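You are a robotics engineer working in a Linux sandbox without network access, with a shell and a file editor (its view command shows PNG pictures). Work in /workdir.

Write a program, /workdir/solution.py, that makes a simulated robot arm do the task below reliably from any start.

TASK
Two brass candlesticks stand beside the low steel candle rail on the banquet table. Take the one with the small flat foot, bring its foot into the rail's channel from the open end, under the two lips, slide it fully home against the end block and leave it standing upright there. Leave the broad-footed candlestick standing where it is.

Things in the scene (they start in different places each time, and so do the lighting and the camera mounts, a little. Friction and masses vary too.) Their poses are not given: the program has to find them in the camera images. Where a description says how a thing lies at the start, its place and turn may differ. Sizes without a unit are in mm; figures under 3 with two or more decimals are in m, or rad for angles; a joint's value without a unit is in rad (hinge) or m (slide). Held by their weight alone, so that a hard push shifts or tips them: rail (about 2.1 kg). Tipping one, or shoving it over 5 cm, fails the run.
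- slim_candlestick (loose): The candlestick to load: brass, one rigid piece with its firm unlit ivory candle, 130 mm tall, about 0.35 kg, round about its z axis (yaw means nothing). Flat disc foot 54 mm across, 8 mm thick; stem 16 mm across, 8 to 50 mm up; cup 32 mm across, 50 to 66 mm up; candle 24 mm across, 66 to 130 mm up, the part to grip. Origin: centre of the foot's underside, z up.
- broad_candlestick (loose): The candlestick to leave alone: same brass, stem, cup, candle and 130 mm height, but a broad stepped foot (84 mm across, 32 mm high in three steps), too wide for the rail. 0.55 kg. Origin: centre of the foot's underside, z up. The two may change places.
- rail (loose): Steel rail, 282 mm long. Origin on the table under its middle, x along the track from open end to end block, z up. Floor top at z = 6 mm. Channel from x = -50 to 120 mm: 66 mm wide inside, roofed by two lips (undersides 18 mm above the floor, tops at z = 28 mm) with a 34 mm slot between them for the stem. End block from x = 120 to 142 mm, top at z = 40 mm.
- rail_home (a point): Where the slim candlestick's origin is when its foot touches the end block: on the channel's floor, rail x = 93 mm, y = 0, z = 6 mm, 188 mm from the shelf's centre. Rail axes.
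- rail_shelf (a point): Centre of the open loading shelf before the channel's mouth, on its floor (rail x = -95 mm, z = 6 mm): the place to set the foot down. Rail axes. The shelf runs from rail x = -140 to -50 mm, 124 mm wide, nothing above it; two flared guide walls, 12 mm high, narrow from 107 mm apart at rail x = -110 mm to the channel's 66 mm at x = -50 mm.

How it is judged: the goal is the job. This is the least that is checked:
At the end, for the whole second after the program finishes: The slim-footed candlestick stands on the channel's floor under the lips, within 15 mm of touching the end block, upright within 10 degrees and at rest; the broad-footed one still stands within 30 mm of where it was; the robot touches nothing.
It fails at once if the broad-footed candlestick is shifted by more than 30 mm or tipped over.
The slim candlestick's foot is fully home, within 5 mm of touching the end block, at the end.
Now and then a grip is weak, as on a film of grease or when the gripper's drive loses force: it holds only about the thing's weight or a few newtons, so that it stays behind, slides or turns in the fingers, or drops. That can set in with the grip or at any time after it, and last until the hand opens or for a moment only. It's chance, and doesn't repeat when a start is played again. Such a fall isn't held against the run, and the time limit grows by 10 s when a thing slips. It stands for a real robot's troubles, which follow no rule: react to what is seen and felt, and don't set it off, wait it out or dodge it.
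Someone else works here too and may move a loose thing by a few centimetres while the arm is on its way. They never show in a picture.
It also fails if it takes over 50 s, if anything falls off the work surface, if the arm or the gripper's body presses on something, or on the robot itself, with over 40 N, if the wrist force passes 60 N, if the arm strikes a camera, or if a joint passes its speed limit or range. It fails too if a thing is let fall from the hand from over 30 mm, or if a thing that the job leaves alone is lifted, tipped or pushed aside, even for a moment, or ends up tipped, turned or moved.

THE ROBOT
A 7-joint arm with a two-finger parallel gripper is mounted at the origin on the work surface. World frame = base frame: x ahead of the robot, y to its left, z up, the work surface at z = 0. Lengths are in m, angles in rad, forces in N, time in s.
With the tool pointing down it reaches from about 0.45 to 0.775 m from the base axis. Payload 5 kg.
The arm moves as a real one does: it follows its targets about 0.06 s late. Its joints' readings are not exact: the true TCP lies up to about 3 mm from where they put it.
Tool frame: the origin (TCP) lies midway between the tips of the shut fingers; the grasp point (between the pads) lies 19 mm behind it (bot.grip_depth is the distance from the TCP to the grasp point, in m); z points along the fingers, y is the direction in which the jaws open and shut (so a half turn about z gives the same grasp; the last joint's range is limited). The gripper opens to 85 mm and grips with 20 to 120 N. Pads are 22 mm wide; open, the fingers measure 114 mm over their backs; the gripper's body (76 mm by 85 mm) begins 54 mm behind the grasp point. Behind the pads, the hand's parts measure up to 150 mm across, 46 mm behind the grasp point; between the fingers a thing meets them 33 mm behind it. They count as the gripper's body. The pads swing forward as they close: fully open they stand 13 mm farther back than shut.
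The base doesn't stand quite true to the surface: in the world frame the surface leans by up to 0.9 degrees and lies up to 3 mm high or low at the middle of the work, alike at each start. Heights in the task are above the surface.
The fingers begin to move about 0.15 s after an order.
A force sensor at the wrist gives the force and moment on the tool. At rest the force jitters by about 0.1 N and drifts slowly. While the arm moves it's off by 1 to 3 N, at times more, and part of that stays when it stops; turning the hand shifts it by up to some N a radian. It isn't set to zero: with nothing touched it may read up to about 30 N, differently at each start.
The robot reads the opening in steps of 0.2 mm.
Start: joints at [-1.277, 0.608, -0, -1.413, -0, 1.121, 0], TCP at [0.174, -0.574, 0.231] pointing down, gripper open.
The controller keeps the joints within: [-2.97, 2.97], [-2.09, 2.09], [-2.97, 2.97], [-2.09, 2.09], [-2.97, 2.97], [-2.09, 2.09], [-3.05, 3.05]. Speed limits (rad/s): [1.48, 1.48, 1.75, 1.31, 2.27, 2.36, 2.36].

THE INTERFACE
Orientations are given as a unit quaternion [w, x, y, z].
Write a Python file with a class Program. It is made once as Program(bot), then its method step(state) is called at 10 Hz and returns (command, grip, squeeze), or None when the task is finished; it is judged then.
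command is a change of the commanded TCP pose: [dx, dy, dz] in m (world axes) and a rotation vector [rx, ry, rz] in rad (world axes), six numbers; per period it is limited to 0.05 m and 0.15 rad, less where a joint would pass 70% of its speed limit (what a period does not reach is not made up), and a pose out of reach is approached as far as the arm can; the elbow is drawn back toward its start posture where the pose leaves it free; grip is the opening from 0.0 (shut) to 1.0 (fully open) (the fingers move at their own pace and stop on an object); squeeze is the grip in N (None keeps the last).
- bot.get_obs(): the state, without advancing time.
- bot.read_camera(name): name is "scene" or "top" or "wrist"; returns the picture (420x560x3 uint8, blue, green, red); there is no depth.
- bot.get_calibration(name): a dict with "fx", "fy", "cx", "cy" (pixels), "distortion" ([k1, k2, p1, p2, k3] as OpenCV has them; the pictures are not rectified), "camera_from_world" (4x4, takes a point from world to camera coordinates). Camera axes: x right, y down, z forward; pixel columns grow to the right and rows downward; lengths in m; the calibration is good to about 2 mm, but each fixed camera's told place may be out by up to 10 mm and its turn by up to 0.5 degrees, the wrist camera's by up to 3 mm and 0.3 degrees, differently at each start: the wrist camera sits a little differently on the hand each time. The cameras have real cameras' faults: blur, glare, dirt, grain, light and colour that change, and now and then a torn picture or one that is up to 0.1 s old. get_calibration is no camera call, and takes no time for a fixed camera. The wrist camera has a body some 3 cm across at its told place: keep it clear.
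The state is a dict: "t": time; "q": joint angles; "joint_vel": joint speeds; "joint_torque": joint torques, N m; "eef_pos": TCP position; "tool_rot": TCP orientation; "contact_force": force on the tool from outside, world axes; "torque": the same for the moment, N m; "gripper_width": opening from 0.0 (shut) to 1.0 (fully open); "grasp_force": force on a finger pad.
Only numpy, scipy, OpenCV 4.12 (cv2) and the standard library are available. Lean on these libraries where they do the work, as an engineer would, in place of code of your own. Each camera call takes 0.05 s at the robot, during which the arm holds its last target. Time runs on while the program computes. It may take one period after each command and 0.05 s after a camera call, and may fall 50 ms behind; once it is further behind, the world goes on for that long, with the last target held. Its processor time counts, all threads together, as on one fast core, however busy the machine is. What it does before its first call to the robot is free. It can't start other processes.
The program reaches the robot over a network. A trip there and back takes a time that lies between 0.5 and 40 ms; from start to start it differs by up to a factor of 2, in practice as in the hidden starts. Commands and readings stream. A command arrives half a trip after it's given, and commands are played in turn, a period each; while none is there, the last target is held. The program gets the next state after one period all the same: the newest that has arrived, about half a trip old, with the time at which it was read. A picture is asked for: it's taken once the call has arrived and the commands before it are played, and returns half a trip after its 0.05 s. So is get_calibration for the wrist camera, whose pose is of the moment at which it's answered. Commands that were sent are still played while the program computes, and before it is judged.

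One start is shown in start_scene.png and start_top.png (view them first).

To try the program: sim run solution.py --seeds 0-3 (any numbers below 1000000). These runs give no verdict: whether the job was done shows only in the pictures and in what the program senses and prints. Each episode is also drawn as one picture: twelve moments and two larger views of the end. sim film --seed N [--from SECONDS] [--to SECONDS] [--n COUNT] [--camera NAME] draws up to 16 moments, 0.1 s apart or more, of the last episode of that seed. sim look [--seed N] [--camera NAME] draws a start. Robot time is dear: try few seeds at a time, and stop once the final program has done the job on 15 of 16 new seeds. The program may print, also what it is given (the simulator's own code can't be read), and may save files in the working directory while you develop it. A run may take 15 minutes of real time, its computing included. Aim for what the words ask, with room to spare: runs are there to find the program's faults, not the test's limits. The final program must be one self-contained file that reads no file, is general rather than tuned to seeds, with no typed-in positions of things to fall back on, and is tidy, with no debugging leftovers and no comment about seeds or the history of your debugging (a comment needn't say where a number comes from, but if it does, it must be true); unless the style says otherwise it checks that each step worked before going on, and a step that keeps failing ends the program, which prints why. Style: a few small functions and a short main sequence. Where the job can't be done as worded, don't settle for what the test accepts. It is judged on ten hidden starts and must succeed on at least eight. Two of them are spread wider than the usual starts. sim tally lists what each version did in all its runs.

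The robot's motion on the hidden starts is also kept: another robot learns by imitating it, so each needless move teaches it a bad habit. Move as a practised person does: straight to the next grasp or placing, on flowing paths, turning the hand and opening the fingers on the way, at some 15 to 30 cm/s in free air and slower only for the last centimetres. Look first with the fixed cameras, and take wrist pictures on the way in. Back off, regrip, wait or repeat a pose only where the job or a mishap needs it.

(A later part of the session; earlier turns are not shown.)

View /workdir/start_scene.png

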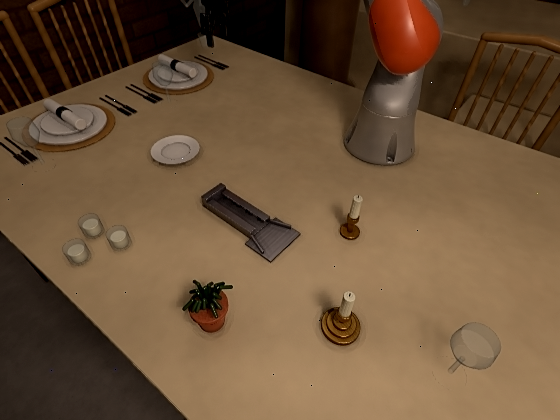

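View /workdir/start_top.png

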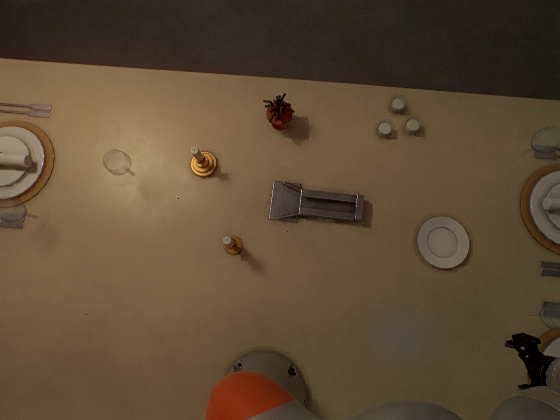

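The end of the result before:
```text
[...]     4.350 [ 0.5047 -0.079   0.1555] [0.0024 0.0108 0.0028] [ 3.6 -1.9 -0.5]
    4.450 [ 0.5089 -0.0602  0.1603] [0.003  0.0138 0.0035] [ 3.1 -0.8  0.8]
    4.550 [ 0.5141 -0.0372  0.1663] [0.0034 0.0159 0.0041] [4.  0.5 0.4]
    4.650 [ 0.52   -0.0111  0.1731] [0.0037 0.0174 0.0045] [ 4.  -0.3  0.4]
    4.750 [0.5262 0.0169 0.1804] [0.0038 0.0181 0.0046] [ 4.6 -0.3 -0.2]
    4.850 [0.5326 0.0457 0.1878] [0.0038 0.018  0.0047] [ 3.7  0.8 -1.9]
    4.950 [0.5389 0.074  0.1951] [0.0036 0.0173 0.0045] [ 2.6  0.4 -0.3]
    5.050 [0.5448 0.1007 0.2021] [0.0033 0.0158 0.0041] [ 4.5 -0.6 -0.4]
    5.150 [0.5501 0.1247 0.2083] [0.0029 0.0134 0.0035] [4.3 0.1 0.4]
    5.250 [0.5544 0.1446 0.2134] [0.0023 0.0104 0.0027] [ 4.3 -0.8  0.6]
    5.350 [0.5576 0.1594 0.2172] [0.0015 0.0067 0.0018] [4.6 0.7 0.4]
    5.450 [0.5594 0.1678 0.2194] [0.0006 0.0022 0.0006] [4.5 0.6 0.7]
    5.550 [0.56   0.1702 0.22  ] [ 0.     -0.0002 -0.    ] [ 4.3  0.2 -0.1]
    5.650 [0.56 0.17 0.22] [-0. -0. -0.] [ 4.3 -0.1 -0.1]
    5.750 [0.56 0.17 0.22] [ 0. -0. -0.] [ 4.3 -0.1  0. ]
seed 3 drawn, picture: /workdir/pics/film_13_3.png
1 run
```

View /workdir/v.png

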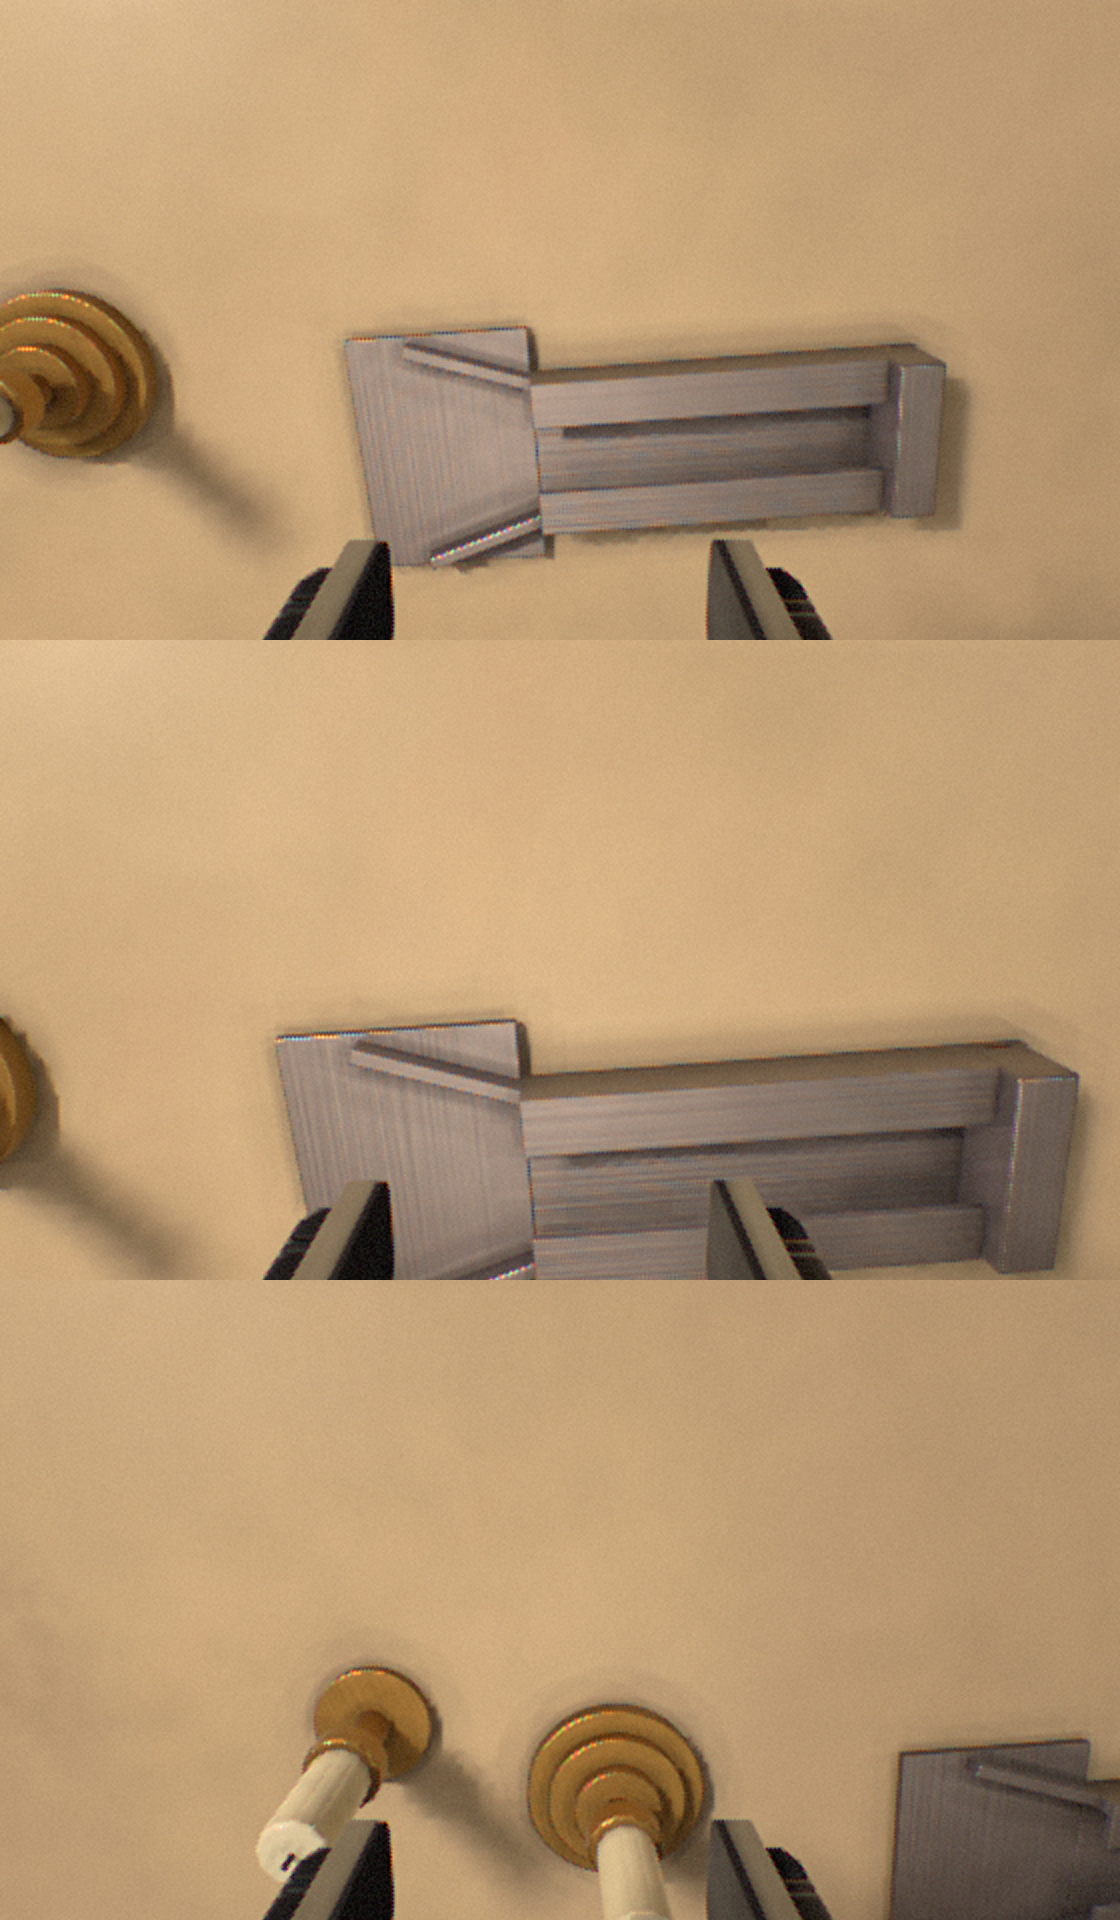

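```bash
cd /workdir; cat > vis.py <<'E'
import cv2
import numpy as np
from scipy.ndimage import maximum_filter
from scipy.spatial.transform import Rotation

cv2.setNumThreads(1)

# ---------------------------------------------------------------- shapes
# A candlestick is a stack of cylinders: (radius, bottom, top) in mm.
UPPER = [(16, 50, 66), (12, 66, 130)]
SLIM = [(27, 0, 8), (8, 8, 50)] + UPPER
BROAD = [(42, 0, 12), (32, 12, 22), (20, 22, 32), (8, 32, 50)] + UPPER
# Upper edges of one half of the rail: (x0, y0, x1, y1, z) in mm.
RAIL = [(-140, 0, -140, 62, 6), (-140, 62, -50, 62, 6), (-50, 62, -50, 46, 6),
        (-110, 56, -50, 36, 18),
        (-50, 17, -50, 43, 28), (-50, 17, 115, 17, 28), (-50, 43, 115, 43, 28),
        (120, 0, 120, 43, 40), (120, 43, 142, 43, 40), (142, 0, 142, 43, 40)]


def rail_edges(eye):
    """Points on the rail's upper edges and their directions; all show from any eye above."""
    points, tangents = [], []
    for x0, y0, x1, y1, z in RAIL:
        for side in (1, -1):
            a, run = np.array([x0, side * y0, z]), np.array([x1 - x0, side * (y1 - y0), 0])
            n = int(np.linalg.norm(run) ** 0.5 * 0.8)
            points.append(a + np.outer((np.arange(n) + 0.5) / n, run))
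            tangents.append(np.tile(run / np.linalg.norm(run), (n, 1)))
    return np.vstack(points) / 1000, np.vstack(tangents)


def stack_edges(stack, eye):
    """Points on the rims and flanks of a stack of cylinders that the eye sees, and their directions."""
    stack = np.array(stack) / 1000
    facing = np.arctan2(eye[1], eye[0])
    rows = []
    for radius, bottom, top in stack:
        for z in {top, bottom or 0.0} if bottom == 0 else {top}:
            a = np.linspace(0, 2 * np.pi, int(radius * 1000), endpoint=False) + facing
            rows.append(np.c_[radius * np.cos(a), radius * np.sin(a), a * 0 + z, -np.sin(a), np.cos(a), a * 0])
        for a in (facing + np.pi / 2, facing - np.pi / 2):
            rows += [[radius * np.cos(a), radius * np.sin(a), z, 0, 0, 1] for z in np.arange(bottom + 0.004, top, 0.007)]
    points, tangents = np.hsplit(np.vstack(rows), 2)
    sight = (eye - points) / np.linalg.norm(eye - points, axis=1, keepdims=True)
    rays = points[:, None] + sight[:, None] * np.arange(0.002, 0.15, 0.004)[:, None]
    reach, height = np.hypot(rays[..., :1], rays[..., 1:2]), rays[..., 2:]
    hidden = ((reach < stack[:, 0] - 0.0003) & (height > stack[:, 1]) & (height < stack[:, 2])).any(axis=(1, 2))
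    return points[~hidden], tangents[~hidden]


def slim_edges(eye):
    return stack_edges(SLIM, eye)


def broad_edges(eye):
    return stack_edges(BROAD, eye)


class View:
    """One picture as a field of edge directions, against which posed shapes are scored."""

    def __init__(self, image, calib, camera_from_world=None, rows=None):
        k = np.array([[calib["fx"], 0, calib["cx"]], [0, calib["fy"], calib["cy"]], [0, 0, 1]])
        pose = np.array(calib["camera_from_world"]) if camera_from_world is None else camera_from_world
        self.projection, self.eye, self.focal = k @ pose[:3], np.linalg.inv(pose)[:3, 3], k[0, 0]
        self.image = image = cv2.undistort(image, k, np.array(calib["distortion"]))[:rows]
        log = cv2.log(cv2.GaussianBlur(image.astype(np.float32), (0, 0), 0.8) + 12)
        mixed = cv2.transform(log, np.float32([[0.2, 0.5, 0.3], [0.8, -0.4, -0.4]]))
        gx, gy = cv2.Sobel(mixed, -1, 1, 0), cv2.Sobel(mixed, -1, 0, 1)
        both = np.float32([[1, 1]])
        a, b = cv2.transform(gx * gx - gy * gy, both), cv2.transform(2 * gx * gy, both)
        strength = np.sqrt(cv2.magnitude(a, b)) + 1e-6
        around = cv2.blur(strength, (9, 9)) + 2 * np.median(strength[::4, ::4]) + 0.02
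        field = cv2.merge([a / (strength * around), b / (strength * around)])
        field[:6] = field[-6:] = field[:, :6] = field[:, -6:] = 0
        self.fields = {0: field}

    def field(self, blur):
        if blur not in self.fields:
            self.fields[blur] = cv2.GaussianBlur(self.fields[0], (0, 0), blur) * np.float32(np.sqrt(1 + blur))
        return self.fields[blur]

    def pixels(self, points):
        h = points @ self.projection[:, :3].T + self.projection[:, 3]
        return h[:, :2] / h[:, 2:]

    def scores(self, shape, places, yaws, step):
        """How well the shape's edges lie on the picture's, for each yaw and each of some nearby places."""
        middle = places.mean(axis=0)
        field = self.field(round(0.5 * step * self.focal / np.linalg.norm(self.eye - middle)))
        edges = shape(self.eye - middle)
        shift = (places @ self.projection[:, :3].T + self.projection[:, 3]).T.astype(np.float32)
        result = []
        for yaw in yaws:
            points, tangents = (e @ about_z(yaw).T for e in edges)
            run = self.pixels(middle + points + 0.001 * tangents) - self.pixels(middle + points)
            angle = 2 * np.arctan2(run[:, 1], run[:, 0])
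            x, y, w = (self.projection[:, :3] @ points.T).astype(np.float32)[:, None, :] + shift[:, :, None]
            found = cv2.remap(field, x / w, y / w, cv2.INTER_LINEAR if step < 0.002 else cv2.INTER_NEAREST)
            result.append(found.reshape(len(places), -1) @ np.float32(np.c_[np.cos(angle), np.sin(angle)].ravel() / -len(points)))
        return np.array(result)


def about_z(yaw):
    c, s = np.cos(yaw), np.sin(yaw)
    return np.array([[c, -s, 0], [s, c, 0], [0, 0, 1]])


def grid(*axes):
    return np.stack(np.meshgrid(*axes, indexing="ij"), axis=-1).reshape(-1, len(axes))


def span(middle, reach, step):
    return middle + step * np.arange(-round(reach / step), round(reach / step) + 1)


def fit(view, shape, pose, reach, rise=0.0, turn=0.0, avoid=None):
    """Best pose (x, y, z, yaw) of a shape near a guess, coarse to fine, and its score."""
    for step in (0.004, 0.0015, 0.0005):
        places = grid(span(pose[0], reach, step), span(pose[1], reach, step), span(pose[2], rise, 3 * step))
        yaws = span(pose[3], turn, 10 * step)
        scores = view.scores(shape, places, yaws, step)
        if avoid is not None:
            scores[:, np.linalg.norm(places[:, :2] - avoid[:2], axis=1) < 0.06] = 0
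        i, j = np.unravel_index(scores.argmax(), scores.shape)
        pose = np.r_[places[j], yaws[i]]
        reach, rise, turn = 1.2 * step, rise and 3 * step, turn and 10 * step
    return pose, scores[i, j]


def survey_map(views, shape, yaws, step):
    """Scores over the whole work area, summed over cameras that may disagree by a few cells."""
    xs, ys = np.arange(0.33, 0.87, step), np.arange(-0.48, 0.48, step)
    total = 0
    for view in views:
        scores = np.block([[view.scores(shape, grid(x, y, [0.0]), yaws, step).reshape(-1, len(x), len(y))
                            for y in np.array_split(ys, 5)] for x in np.array_split(xs, 3)])
        cells = 2 * round(0.012 / step) + 1
        total = total + maximum_filter(scores, (1, cells, cells))
    return grid(yaws, xs, ys, [0.0])[:, [1, 2, 3, 0]], total.ravel()


def survey(views):
    """Poses of the rail, the slim and the broad candlestick from the fixed cameras."""
    poses, scores = survey_map(views, rail_edges, np.radians(np.arange(-180, 180, 7.5)), 0.01)
    rail = poses[scores.argmax()]
    poses, broad_scores = survey_map(views, broad_edges, [0.0], 0.005)
    poses, slim_scores = survey_map(views, slim_edges, [0.0], 0.005)
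    broad = poses[broad_scores.argmax()]
    slim = poses[(slim_scores * (np.linalg.norm(poses - broad, axis=1) > 0.065)).argmax()]
    return rail, slim, broad, (poses,broad_scores,slim_scores,scores)
E
cat > t1.py <<'E'
from vis import *
import pickle,glob,time
np.set_printoptions(precision=3,suppress=True,linewidth=200)
def draw(im,v,shape,pose,S,col=(0,255,0)):
    p,t=shape(v.eye-pose[:3]); p=p@about_z(pose[3]).T+pose[:3]
    for u in v.pixels(p): cv2.circle(im,tuple(((u+.5)*S-.5).round().astype(int)),1,col,-1)
if __name__=='__main__':
  fs=sorted(glob.glob('d/p*.pkl'),key=lambda f:int(f.split('/p')[1].split('_')[0]))
  out=[]
  for f in fs:
    d=pickle.load(open(f,'rb')); t=time.process_time()
    vs=[View(d[n][0],d[n+'_c']) for n in('top','scene')]; t1=time.process_time()
    rail,slim,broad,(P,bs,ss,rs)=survey(vs); print(f,'t %.2f %.2f'%(t1-t,time.process_time()-t1))
    far=(np.linalg.norm(P-broad,axis=1)>.05)&(np.linalg.norm(P-slim,axis=1)>.05); at=lambda p:np.linalg.norm(P-p,axis=1)<.02
    print('  broad map: own %.2f atslim %.2f else %.2f | slim map: own %.2f atbroad %.2f else %.2f | rail %.2f flipped %.2f'%(bs.max(),bs[at(slim)].max(),bs[far].max(),ss[at(slim)].max(),ss[at(broad)].max(),ss[far].max(),rs.max(),rs.reshape(48,-1)[24:].max()))
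    for v in vs:
        im=cv2.resize(v.image,None,fx=2,fy=2); r=[]
        for sh,p,tu in((rail_edges,rail,.12),(slim_edges,slim,0),(broad_edges,broad,0)):
            q,s=fit(v,sh,p,.028,turn=tu); draw(im,v,sh,q,2); r.append(np.r_[q[[0,1,3]],s])
        print('  ',*r)
        out.append(im[180:580,300:860] if v is vs[0] else im[280:680,280:840])
  cv2.imwrite('v.png',np.vstack([np.hstack(out[i:i+4]) for i in range(0,len(out),4)]))
E
OMP_NUM_THREADS=1 OPENBLAS_NUM_THREADS=1 python3 t1.py
```

View /workdir/v.png

```text
d/p0_861_71508.pkl t 0.02 0.53
  broad map: own 1.44 atslim 0.86 else 0.86 | slim map: own 1.66 atbroad 1.07 else 1.05 | rail 1.97 flipped 1.15
   [ 0.582 -0.215 -1.943  1.056] [0.606 0.193 0.    0.734] [0.486 0.21  0.    0.564]
   [ 0.582 -0.212 -1.968  0.952] [0.593 0.191 0.    0.817] [0.476 0.211 0.    0.762]
d/p1_1352_93993.pkl t 0.03 0.47
  broad map: own 2.06 atslim 1.05 else 0.95 | slim map: own 2.24 atbroad 1.51 else 1.22 | rail 1.99 flipped 1.19
   [ 0.463 -0.045 -1.233  1.035] [0.54  0.295 0.    0.96 ] [0.435 0.207 0.    0.958]
   [ 0.485 -0.048 -1.203  1.067] [0.554 0.285 0.    1.057] [0.452 0.199 0.    0.887]
d/p2_1662_99589.pkl t 0.02 0.49
  broad map: own 1.87 atslim 0.99 else 0.76 | slim map: own 2.08 atbroad 1.18 else 1.17 | rail 1.74 flipped 1.02
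   [ 0.629 -0.119 -1.893  0.932] [0.525 0.155 0.    0.704] [0.431 0.226 0.    0.671]
   [ 0.623 -0.113 -1.898  0.998] [0.516 0.16  0.    1.217] [0.423 0.233 0.    0.983]
d/p3_2072_4800.pkl t 0.02 0.54
  broad map: own 1.94 atslim 1.00 else 1.17 | slim map: own 2.04 atbroad 1.27 else 1.24 | rail 1.96 flipped 1.24
   [ 0.439 -0.147 -1.48   1.093] [0.523 0.225 0.    0.741] [0.478 0.134 0.    0.729]
   [ 0.45  -0.135 -1.5    1.202] [0.527 0.234 0.    1.226] [0.481 0.143 0.    0.997]
d/p4_2484_10107.pkl t 0.02 0.52
  broad map: own 2.08 atslim 1.07 else 1.02 | slim map: own 2.34 atbroad 1.72 else 1.05 | rail 1.88 flipped 1.02
   [ 0.639 -0.032 -1.913  1.122] [0.601 0.168 0.    1.157] [0.492 0.188 0.    1.004]
   [ 0.638 -0.037 -1.913  1.225] [0.595 0.166 0.    1.013] [0.484 0.187 0.    0.865]
d/p5_2843_15773.pkl t 0.02 0.50
  broad map: own 1.57 atslim 0.66 else 1.08 | slim map: own 1.38 atbroad 1.03 else 1.02 | rail 1.83 flipped 1.02
   [ 0.641 -0.223 -1.757  1.139] [0.538 0.253 0.    0.586] [0.592 0.341 0.    0.648]
   [ 0.652 -0.227 -1.742  0.857] [0.537 0.252 0.    0.756] [0.589 0.338 0.    0.709]
d/p6_3253_21390.pkl t 0.01 0.48
  broad map: own 1.86 atslim 0.87 else 0.78 | slim map: own 1.97 atbroad 1.39 else 0.85 | rail 1.66 flipped 1.00
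   [ 0.544 -0.067 -1.687  0.898] [0.491 0.212 0.    0.939] [0.654 0.213 0.    0.837]
   [ 0.552 -0.069 -1.662  0.953] [0.494 0.21  0.    0.936] [0.66  0.213 0.    0.785]
d/p7_3612_26698.pkl t 0.02 0.51
  broad map: own 2.13 atslim 1.22 else 1.01 | slim map: own 2.22 atbroad 1.38 else 1.09 | rail 2.10 flipped 1.25
   [ 0.513 -0.211 -1.773  1.113] [0.67  0.23  0.    0.877] [0.419 0.239 0.    0.797]
   [ 0.511 -0.2   -1.778  1.326] [0.665 0.233 0.    1.194] [0.414 0.248 0.    1.061]
d/p8_3922_31871.pkl t 0.02 0.49
  broad map: own 2.03 atslim 1.22 else 0.89 | slim map: own 2.25 atbroad 1.32 else 1.14 | rail 2.08 flipped 1.15
   [ 0.564 -0.155 -1.349  1.08 ] [0.475 0.19  0.    1.1  ] [0.569 0.257 0.    0.958]
   [ 0.576 -0.151 -1.344  1.354] [0.486 0.194 0.    1.009] [0.578 0.259 0.    0.864]
d/p9_4283_36476.pkl t 0.02 0.50
  broad map: own 1.54 atslim 0.72 else 0.81 | slim map: own 1.91 atbroad 1.10 else 0.98 | rail 1.73 flipped 0.97
   [ 0.635 -0.166 -1.349  0.89 ] [0.601 0.127 0.    0.813] [0.599 0.236 0.    0.683]
   [ 0.63  -0.161 -1.349  1.082] [0.586 0.127 0.    0.985] [0.586 0.236 0.    0.661]
d/p10_4593_41314.pkl t 0.01 0.47
  broad map: own 1.94 atslim 1.03 else 0.99 | slim map: own 2.15 atbroad 1.42 else 1.29 | rail 2.18 flipped 1.28
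   [ 0.526 -0.23  -1.883  1.041] [0.644 0.246 0.    0.918] [0.478 0.124 0.    0.948]
   [ 0.538 -0.22  -1.858  1.131] [0.645 0.251 0.    1.01 ] [0.485 0.132 0.    0.858]
d/p11_4903_46427.pkl t 0.02 0.49
  broad map: own 1.98 atslim 1.00 else 0.83 | slim map: own 2.13 atbroad 1.46 else 0.98 | rail 1.57 flipped 0.81
   [ 0.494 -0.193 -1.968  0.674] [0.51  0.309 0.    0.965] [0.61  0.206 0.    0.809]
   [ 0.509 -0.2   -1.938  1.051] [0.517 0.302 0.    1.018] [0.62  0.2   0.    0.818]
```

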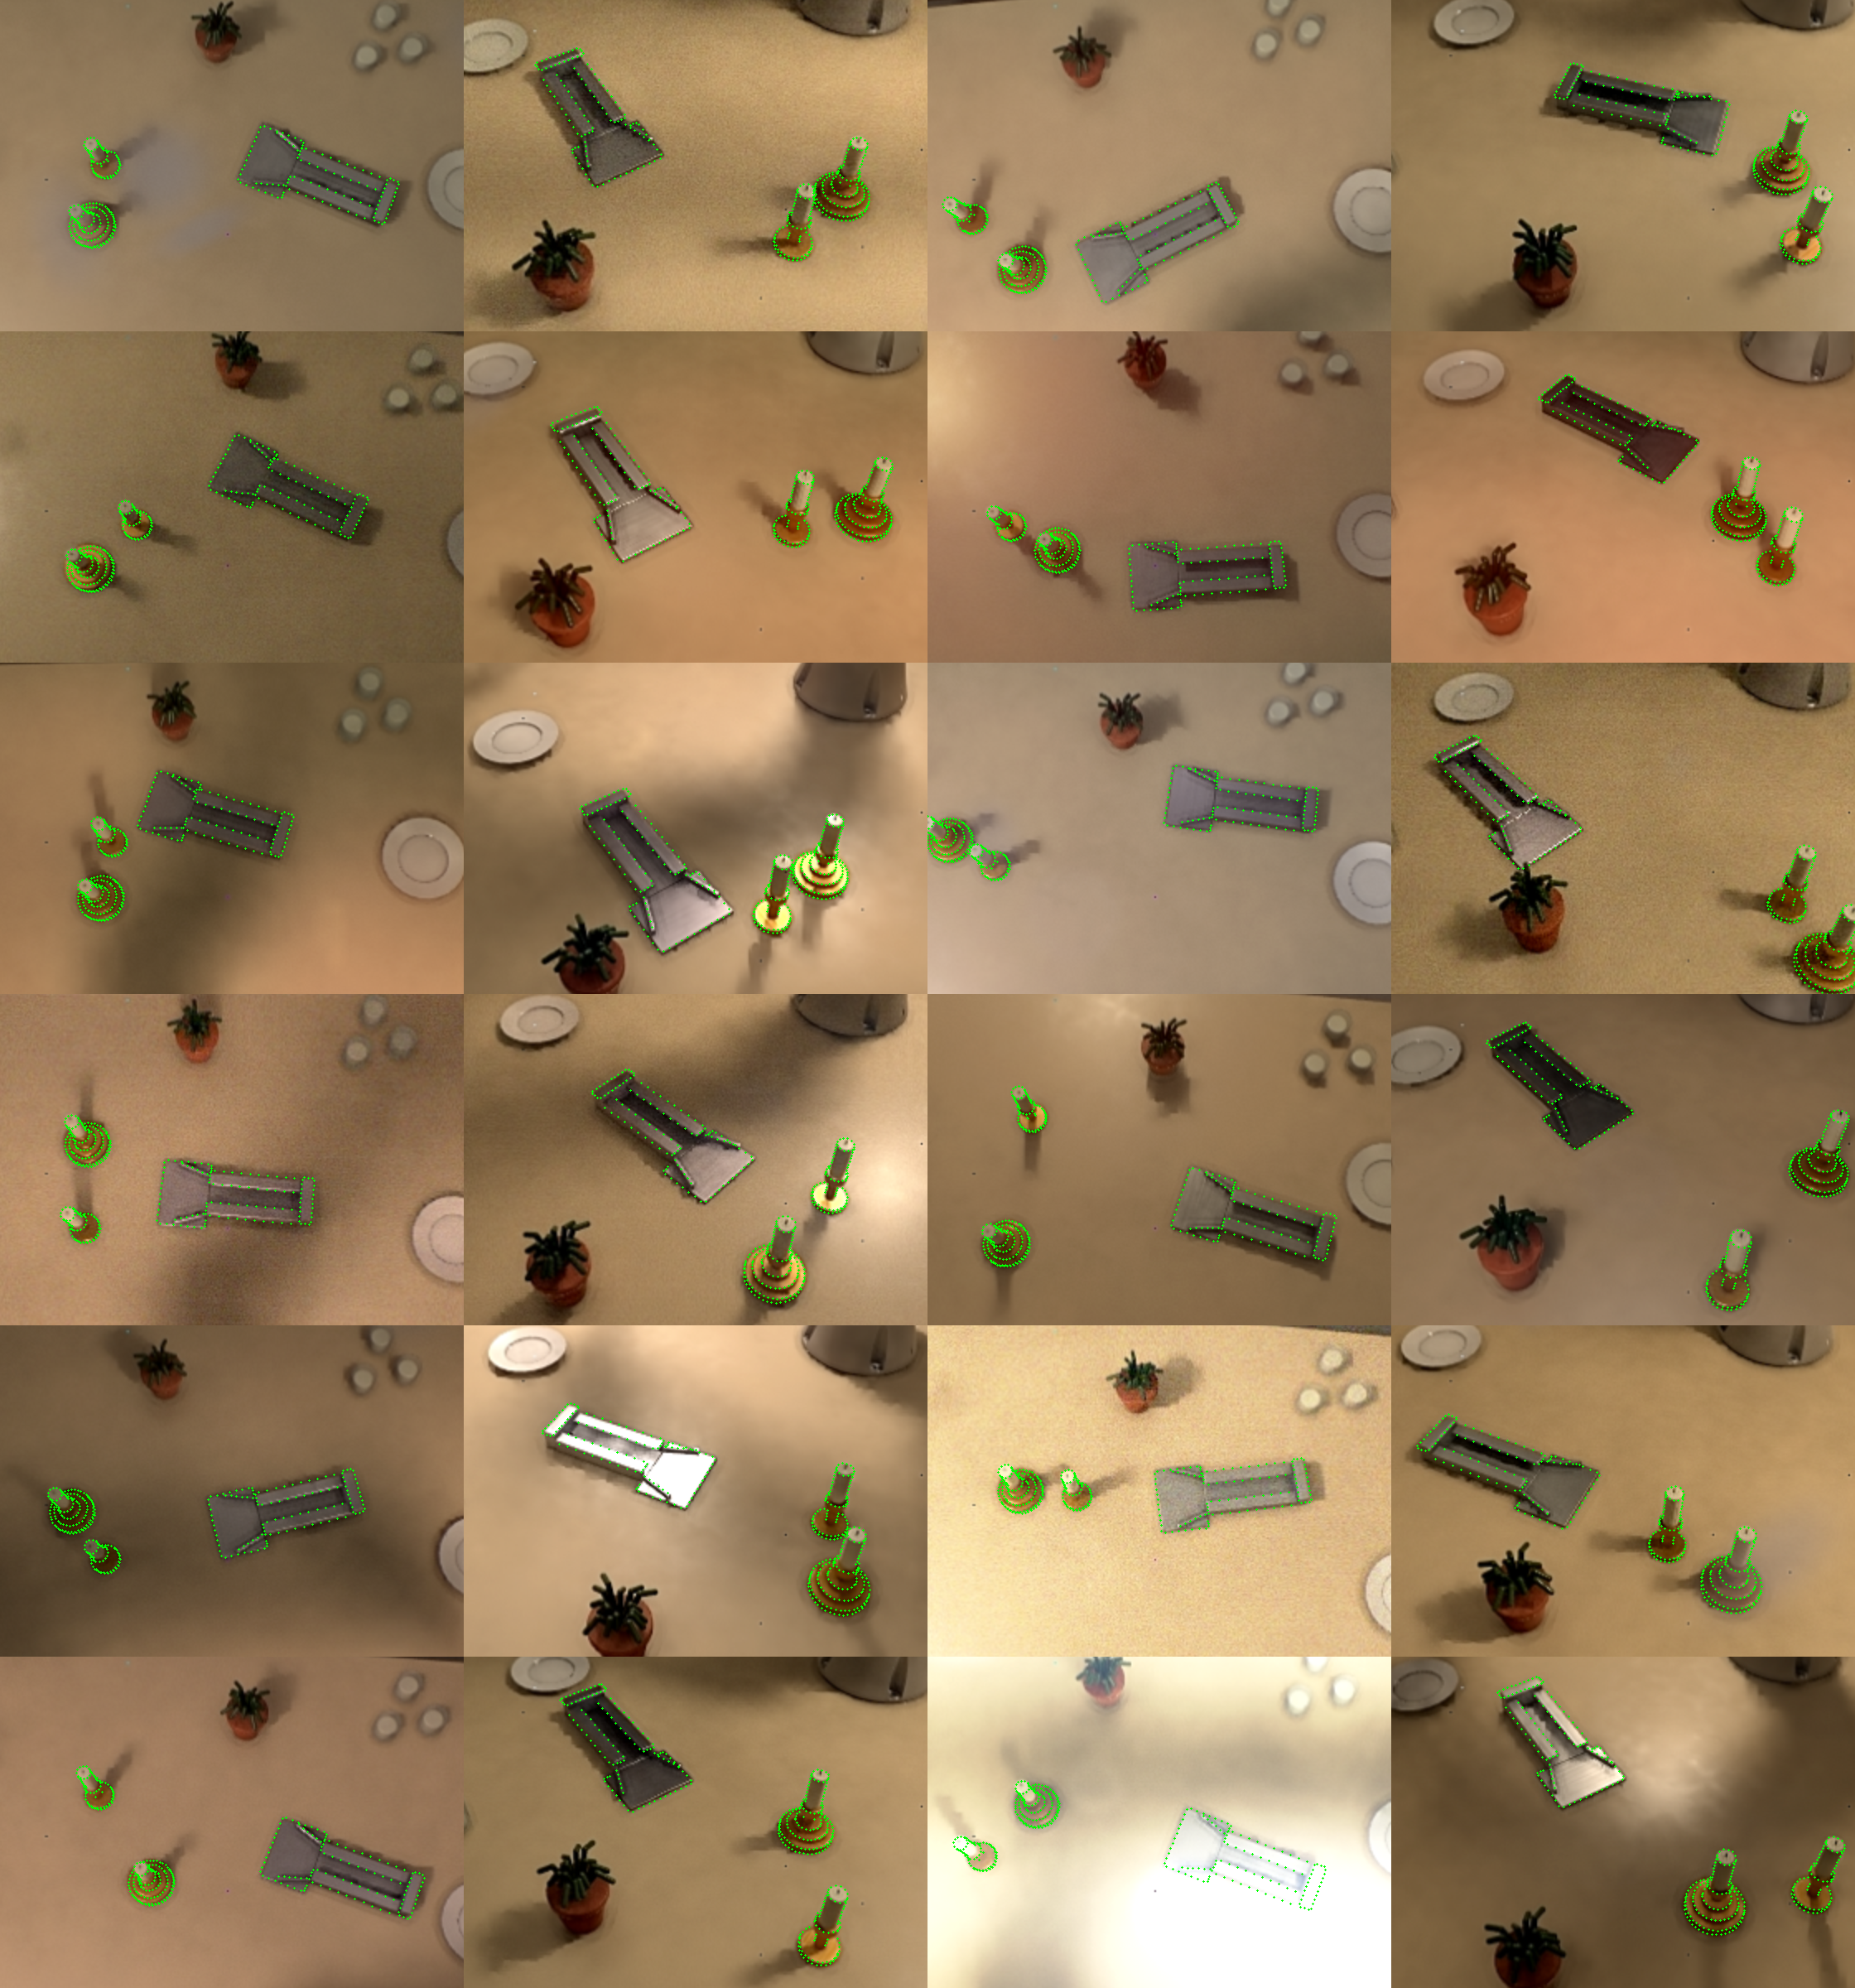

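```bash
cd /workdir; cat > t2.py <<'E'
from t1 import *
import vis
o=pickle.load(open('w/a.pkl','rb'))
vs=[View(x[0],x[1],rows=268) for x in o]
def S(v,sh,p,**k): return fit(v,sh,np.array(p),.03,rise=.012,**k)
R0=[.445,-.14,0,-1.49];B0=[.48,.14,0,0];S0=[.527,.23,0,0]
for w in (39,40,41,42,43,44,45):
    vis.RAIL=[(-140, 0, -140, 62, 6), (-140, 62, -50, 62, 6), (-50, 62, -50, 46, 6),
        (-50, 17, -50, w, 28), (-50, 17, 115, 17, 28), (-50, w, 115, w, 28),
        (120, 0, 120, w, 40), (120, w, 142, w, 40), (142, 0, 142, w, 40)]
    print(w,[S(v,rail_edges,R0,turn=.1) for v in vs[:2]])
vis.RAIL=[(-140, 0, -140, 62, 6), (-140, 62, -50, 62, 6), (-50, 62, -50, 46, 6),(-110,53.5,-50,33,18),
        (-50, 17, -50, 41, 28), (-50, 17, 115, 17, 28), (-50, 41, 115, 41, 28),
        (120, 0, 120, 41, 40), (120, 41, 142, 41, 40), (142, 0, 142, 41, 40)]
res=[]
for h1 in (8,10,12,14):
 for r2 in (30,31,32,33):
  for h2 in (20,22,24):
   for r3 in (18,19,20,21,22):
    vis.BROAD=[(42,0,h1),(r2,h1,h2),(r3,h2,32),(8,32,50)]+UPPER
    res.append((sum(fit(v,broad_edges,np.array([.481,.138,0,0]),.008,rise=.012)[1] for v in (vs[0],vs[2])),h1,r2,h2,r3))
res.sort(reverse=True);print(res[:6]);_,h1,r2,h2,r3=res[0]
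vis.BROAD=[(42,0,h1),(r2,h1,h2),(r3,h2,32),(8,32,50)]+UPPER
out=[]
for k,v in enumerate(vs):
    im=cv2.resize(v.image,None,fx=3,fy=3,interpolation=cv2.INTER_CUBIC)
    for sh,p,tu in((rail_edges,R0,.12),(slim_edges,S0,0),(broad_edges,B0,0)):
        t=time.process_time();q,s=fit(v,sh,np.array(p),.048,rise=.012,turn=tu);print(k,sh.__name__,q,s,time.process_time()-t);draw(im,v,sh,q,3)
    out.append(im[300:])
cv2.imwrite('v.png',np.vstack(out))
E
export OMP_NUM_THREADS=1 OPENBLAS_NUM_THREADS=1; python3 t2.py
```

View /workdir/v.png

```text
39 [(array([ 0.439, -0.14 , -0.005, -1.495]), np.float32(1.1804426)), (array([ 0.439, -0.14 , -0.005, -1.495]), np.float32(0.7025492))]
40 [(array([ 0.438, -0.14 , -0.006, -1.49 ]), np.float32(1.0610734)), (array([ 0.438, -0.14 , -0.005, -1.5  ]), np.float32(0.64157844))]
41 [(array([ 0.439, -0.14 , -0.004, -1.495]), np.float32(0.9355975)), (array([ 0.438, -0.14 , -0.005, -1.5  ]), np.float32(0.560919))]
42 [(array([ 0.439, -0.14 , -0.004, -1.495]), np.float32(0.885877)), (array([ 0.439, -0.14 , -0.005, -1.495]), np.float32(0.5258684))]
43 [(array([ 0.439, -0.14 , -0.005, -1.495]), np.float32(0.8711847)), (array([ 0.439, -0.14 , -0.005, -1.495]), np.float32(0.5443723))]
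44 [(array([ 0.44 , -0.14 , -0.003, -1.49 ]), np.float32(0.8794525)), (array([ 0.439, -0.14 , -0.005, -1.495]), np.float32(0.5499691))]
45 [(array([ 0.44 , -0.14 , -0.003, -1.49 ]), np.float32(0.96568406)), (array([ 0.439, -0.14 , -0.005, -1.495]), np.float32(0.5245911))]
[(np.float32(1.3791189), 12, 32, 22, 20), (np.float32(1.3483582), 10, 32, 22, 20), (np.float32(1.3370755), 12, 32, 20, 20), (np.float32(1.3349557), 12, 32, 24, 20), (np.float32(1.334019), 12, 31, 20, 20), (np.float32(1.331913), 10, 32, 20, 20)]
0 rail_edges [ 0.439 -0.14  -0.006 -1.495] 0.9086981 0.02569919899999995
0 slim_edges [ 0.535  0.176 -0.019  0.   ] 0.053331293 0.005214625999999889
0 broad_edges [ 0.474  0.144 -0.001  0.   ] 0.6891178 0.008235149999999969
1 rail_edges [ 0.438 -0.14  -0.005 -1.5  ] 0.57980806 0.025097018999999943
1 slim_edges [ 0.473  0.175 -0.03   0.   ] 0.0 0.005670476999999785
1 broad_edges [ 0.461  0.144 -0.024  0.   ] 0.124573685 0.008908050000000056
2 rail_edges [ 0.447 -0.132  0.009 -1.495] 0.2567886 0.025201948999999946
2 slim_edges [ 0.507  0.257 -0.005  0.   ] 0.8746407 0.006028487000000027
2 broad_edges [ 0.472  0.142 -0.009  0.   ] 0.6904857 0.008126508999999782
```

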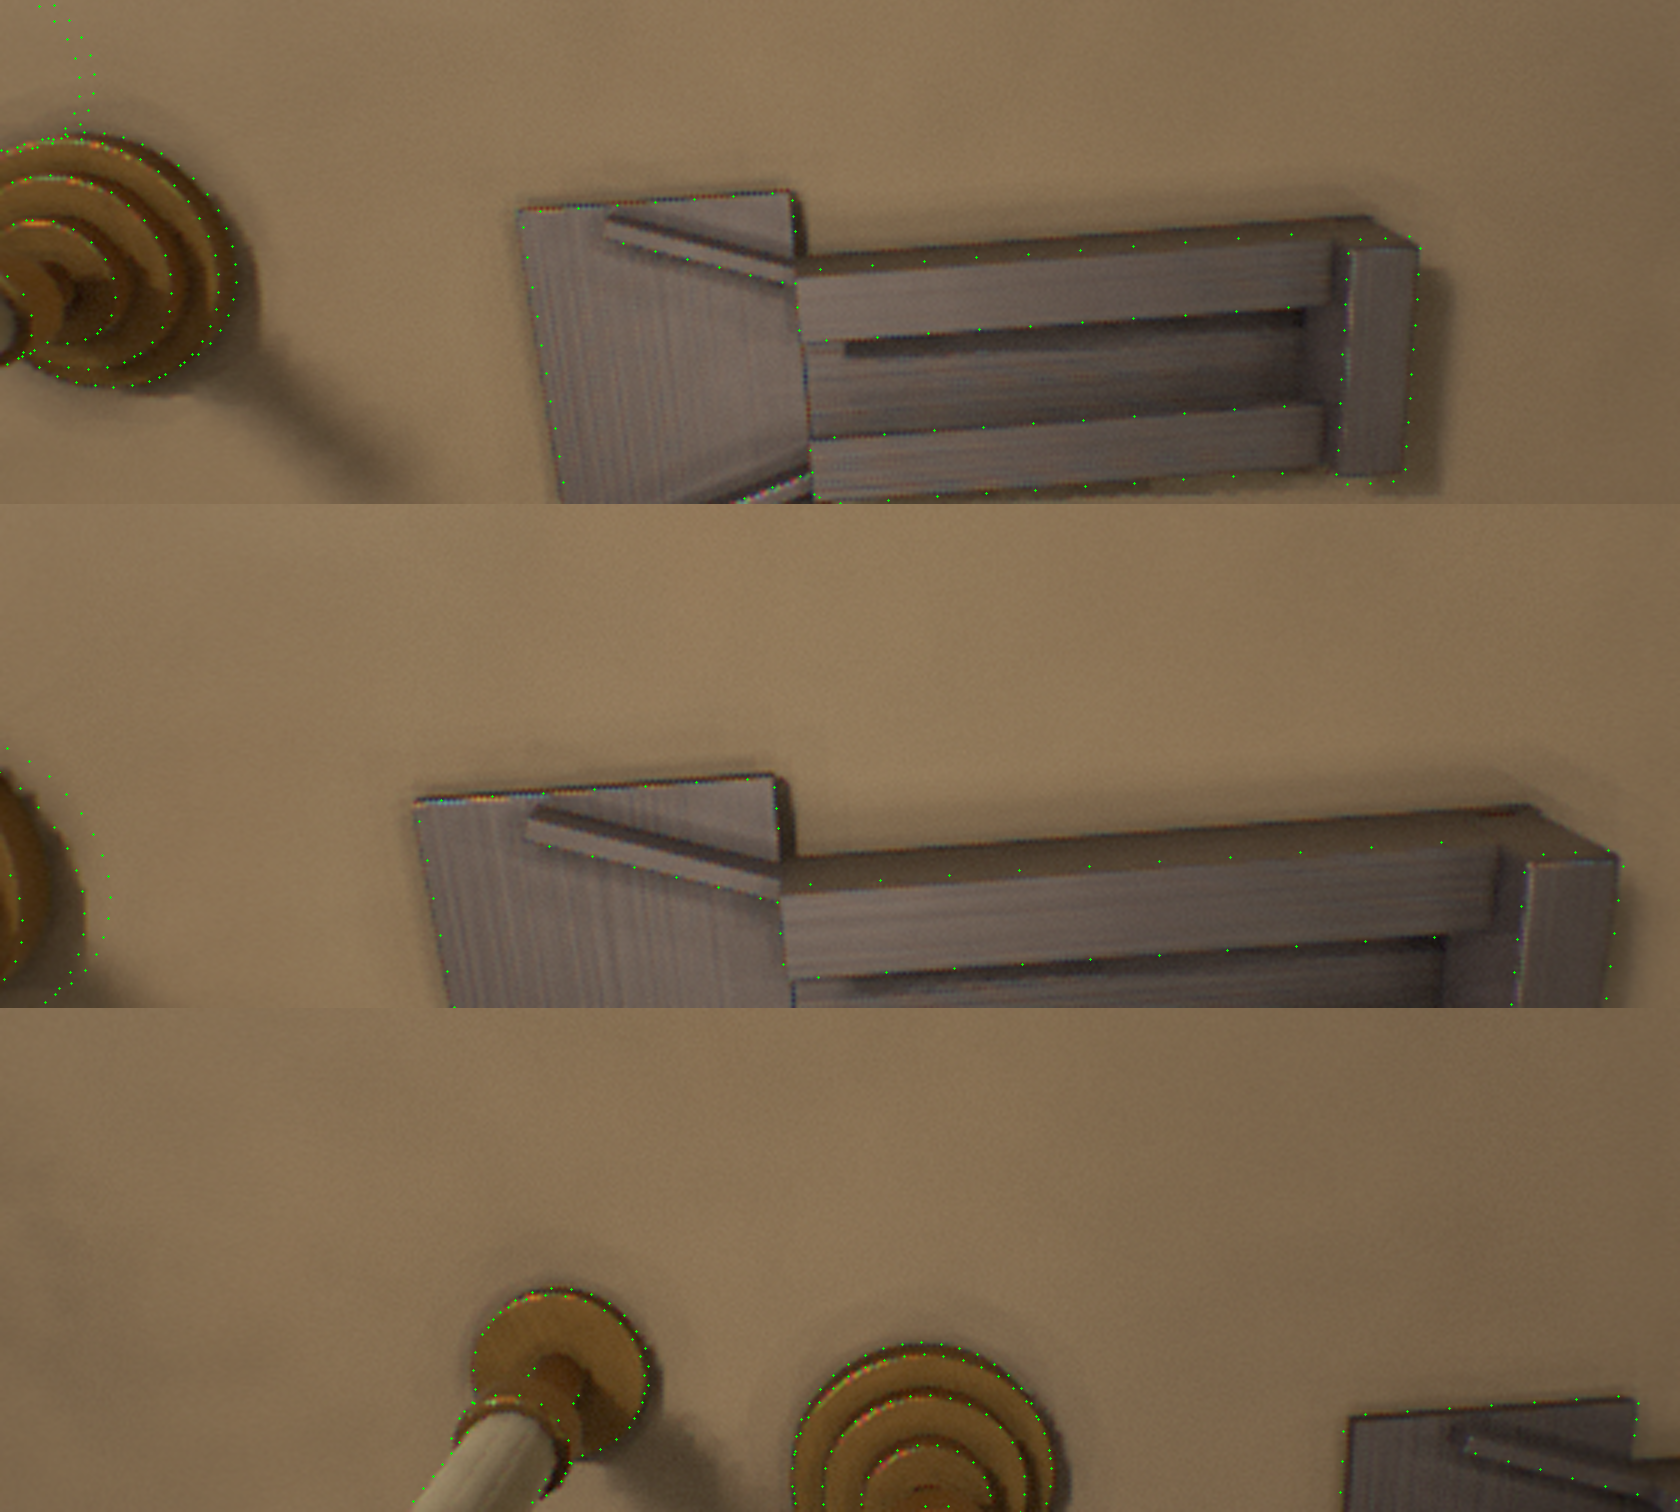

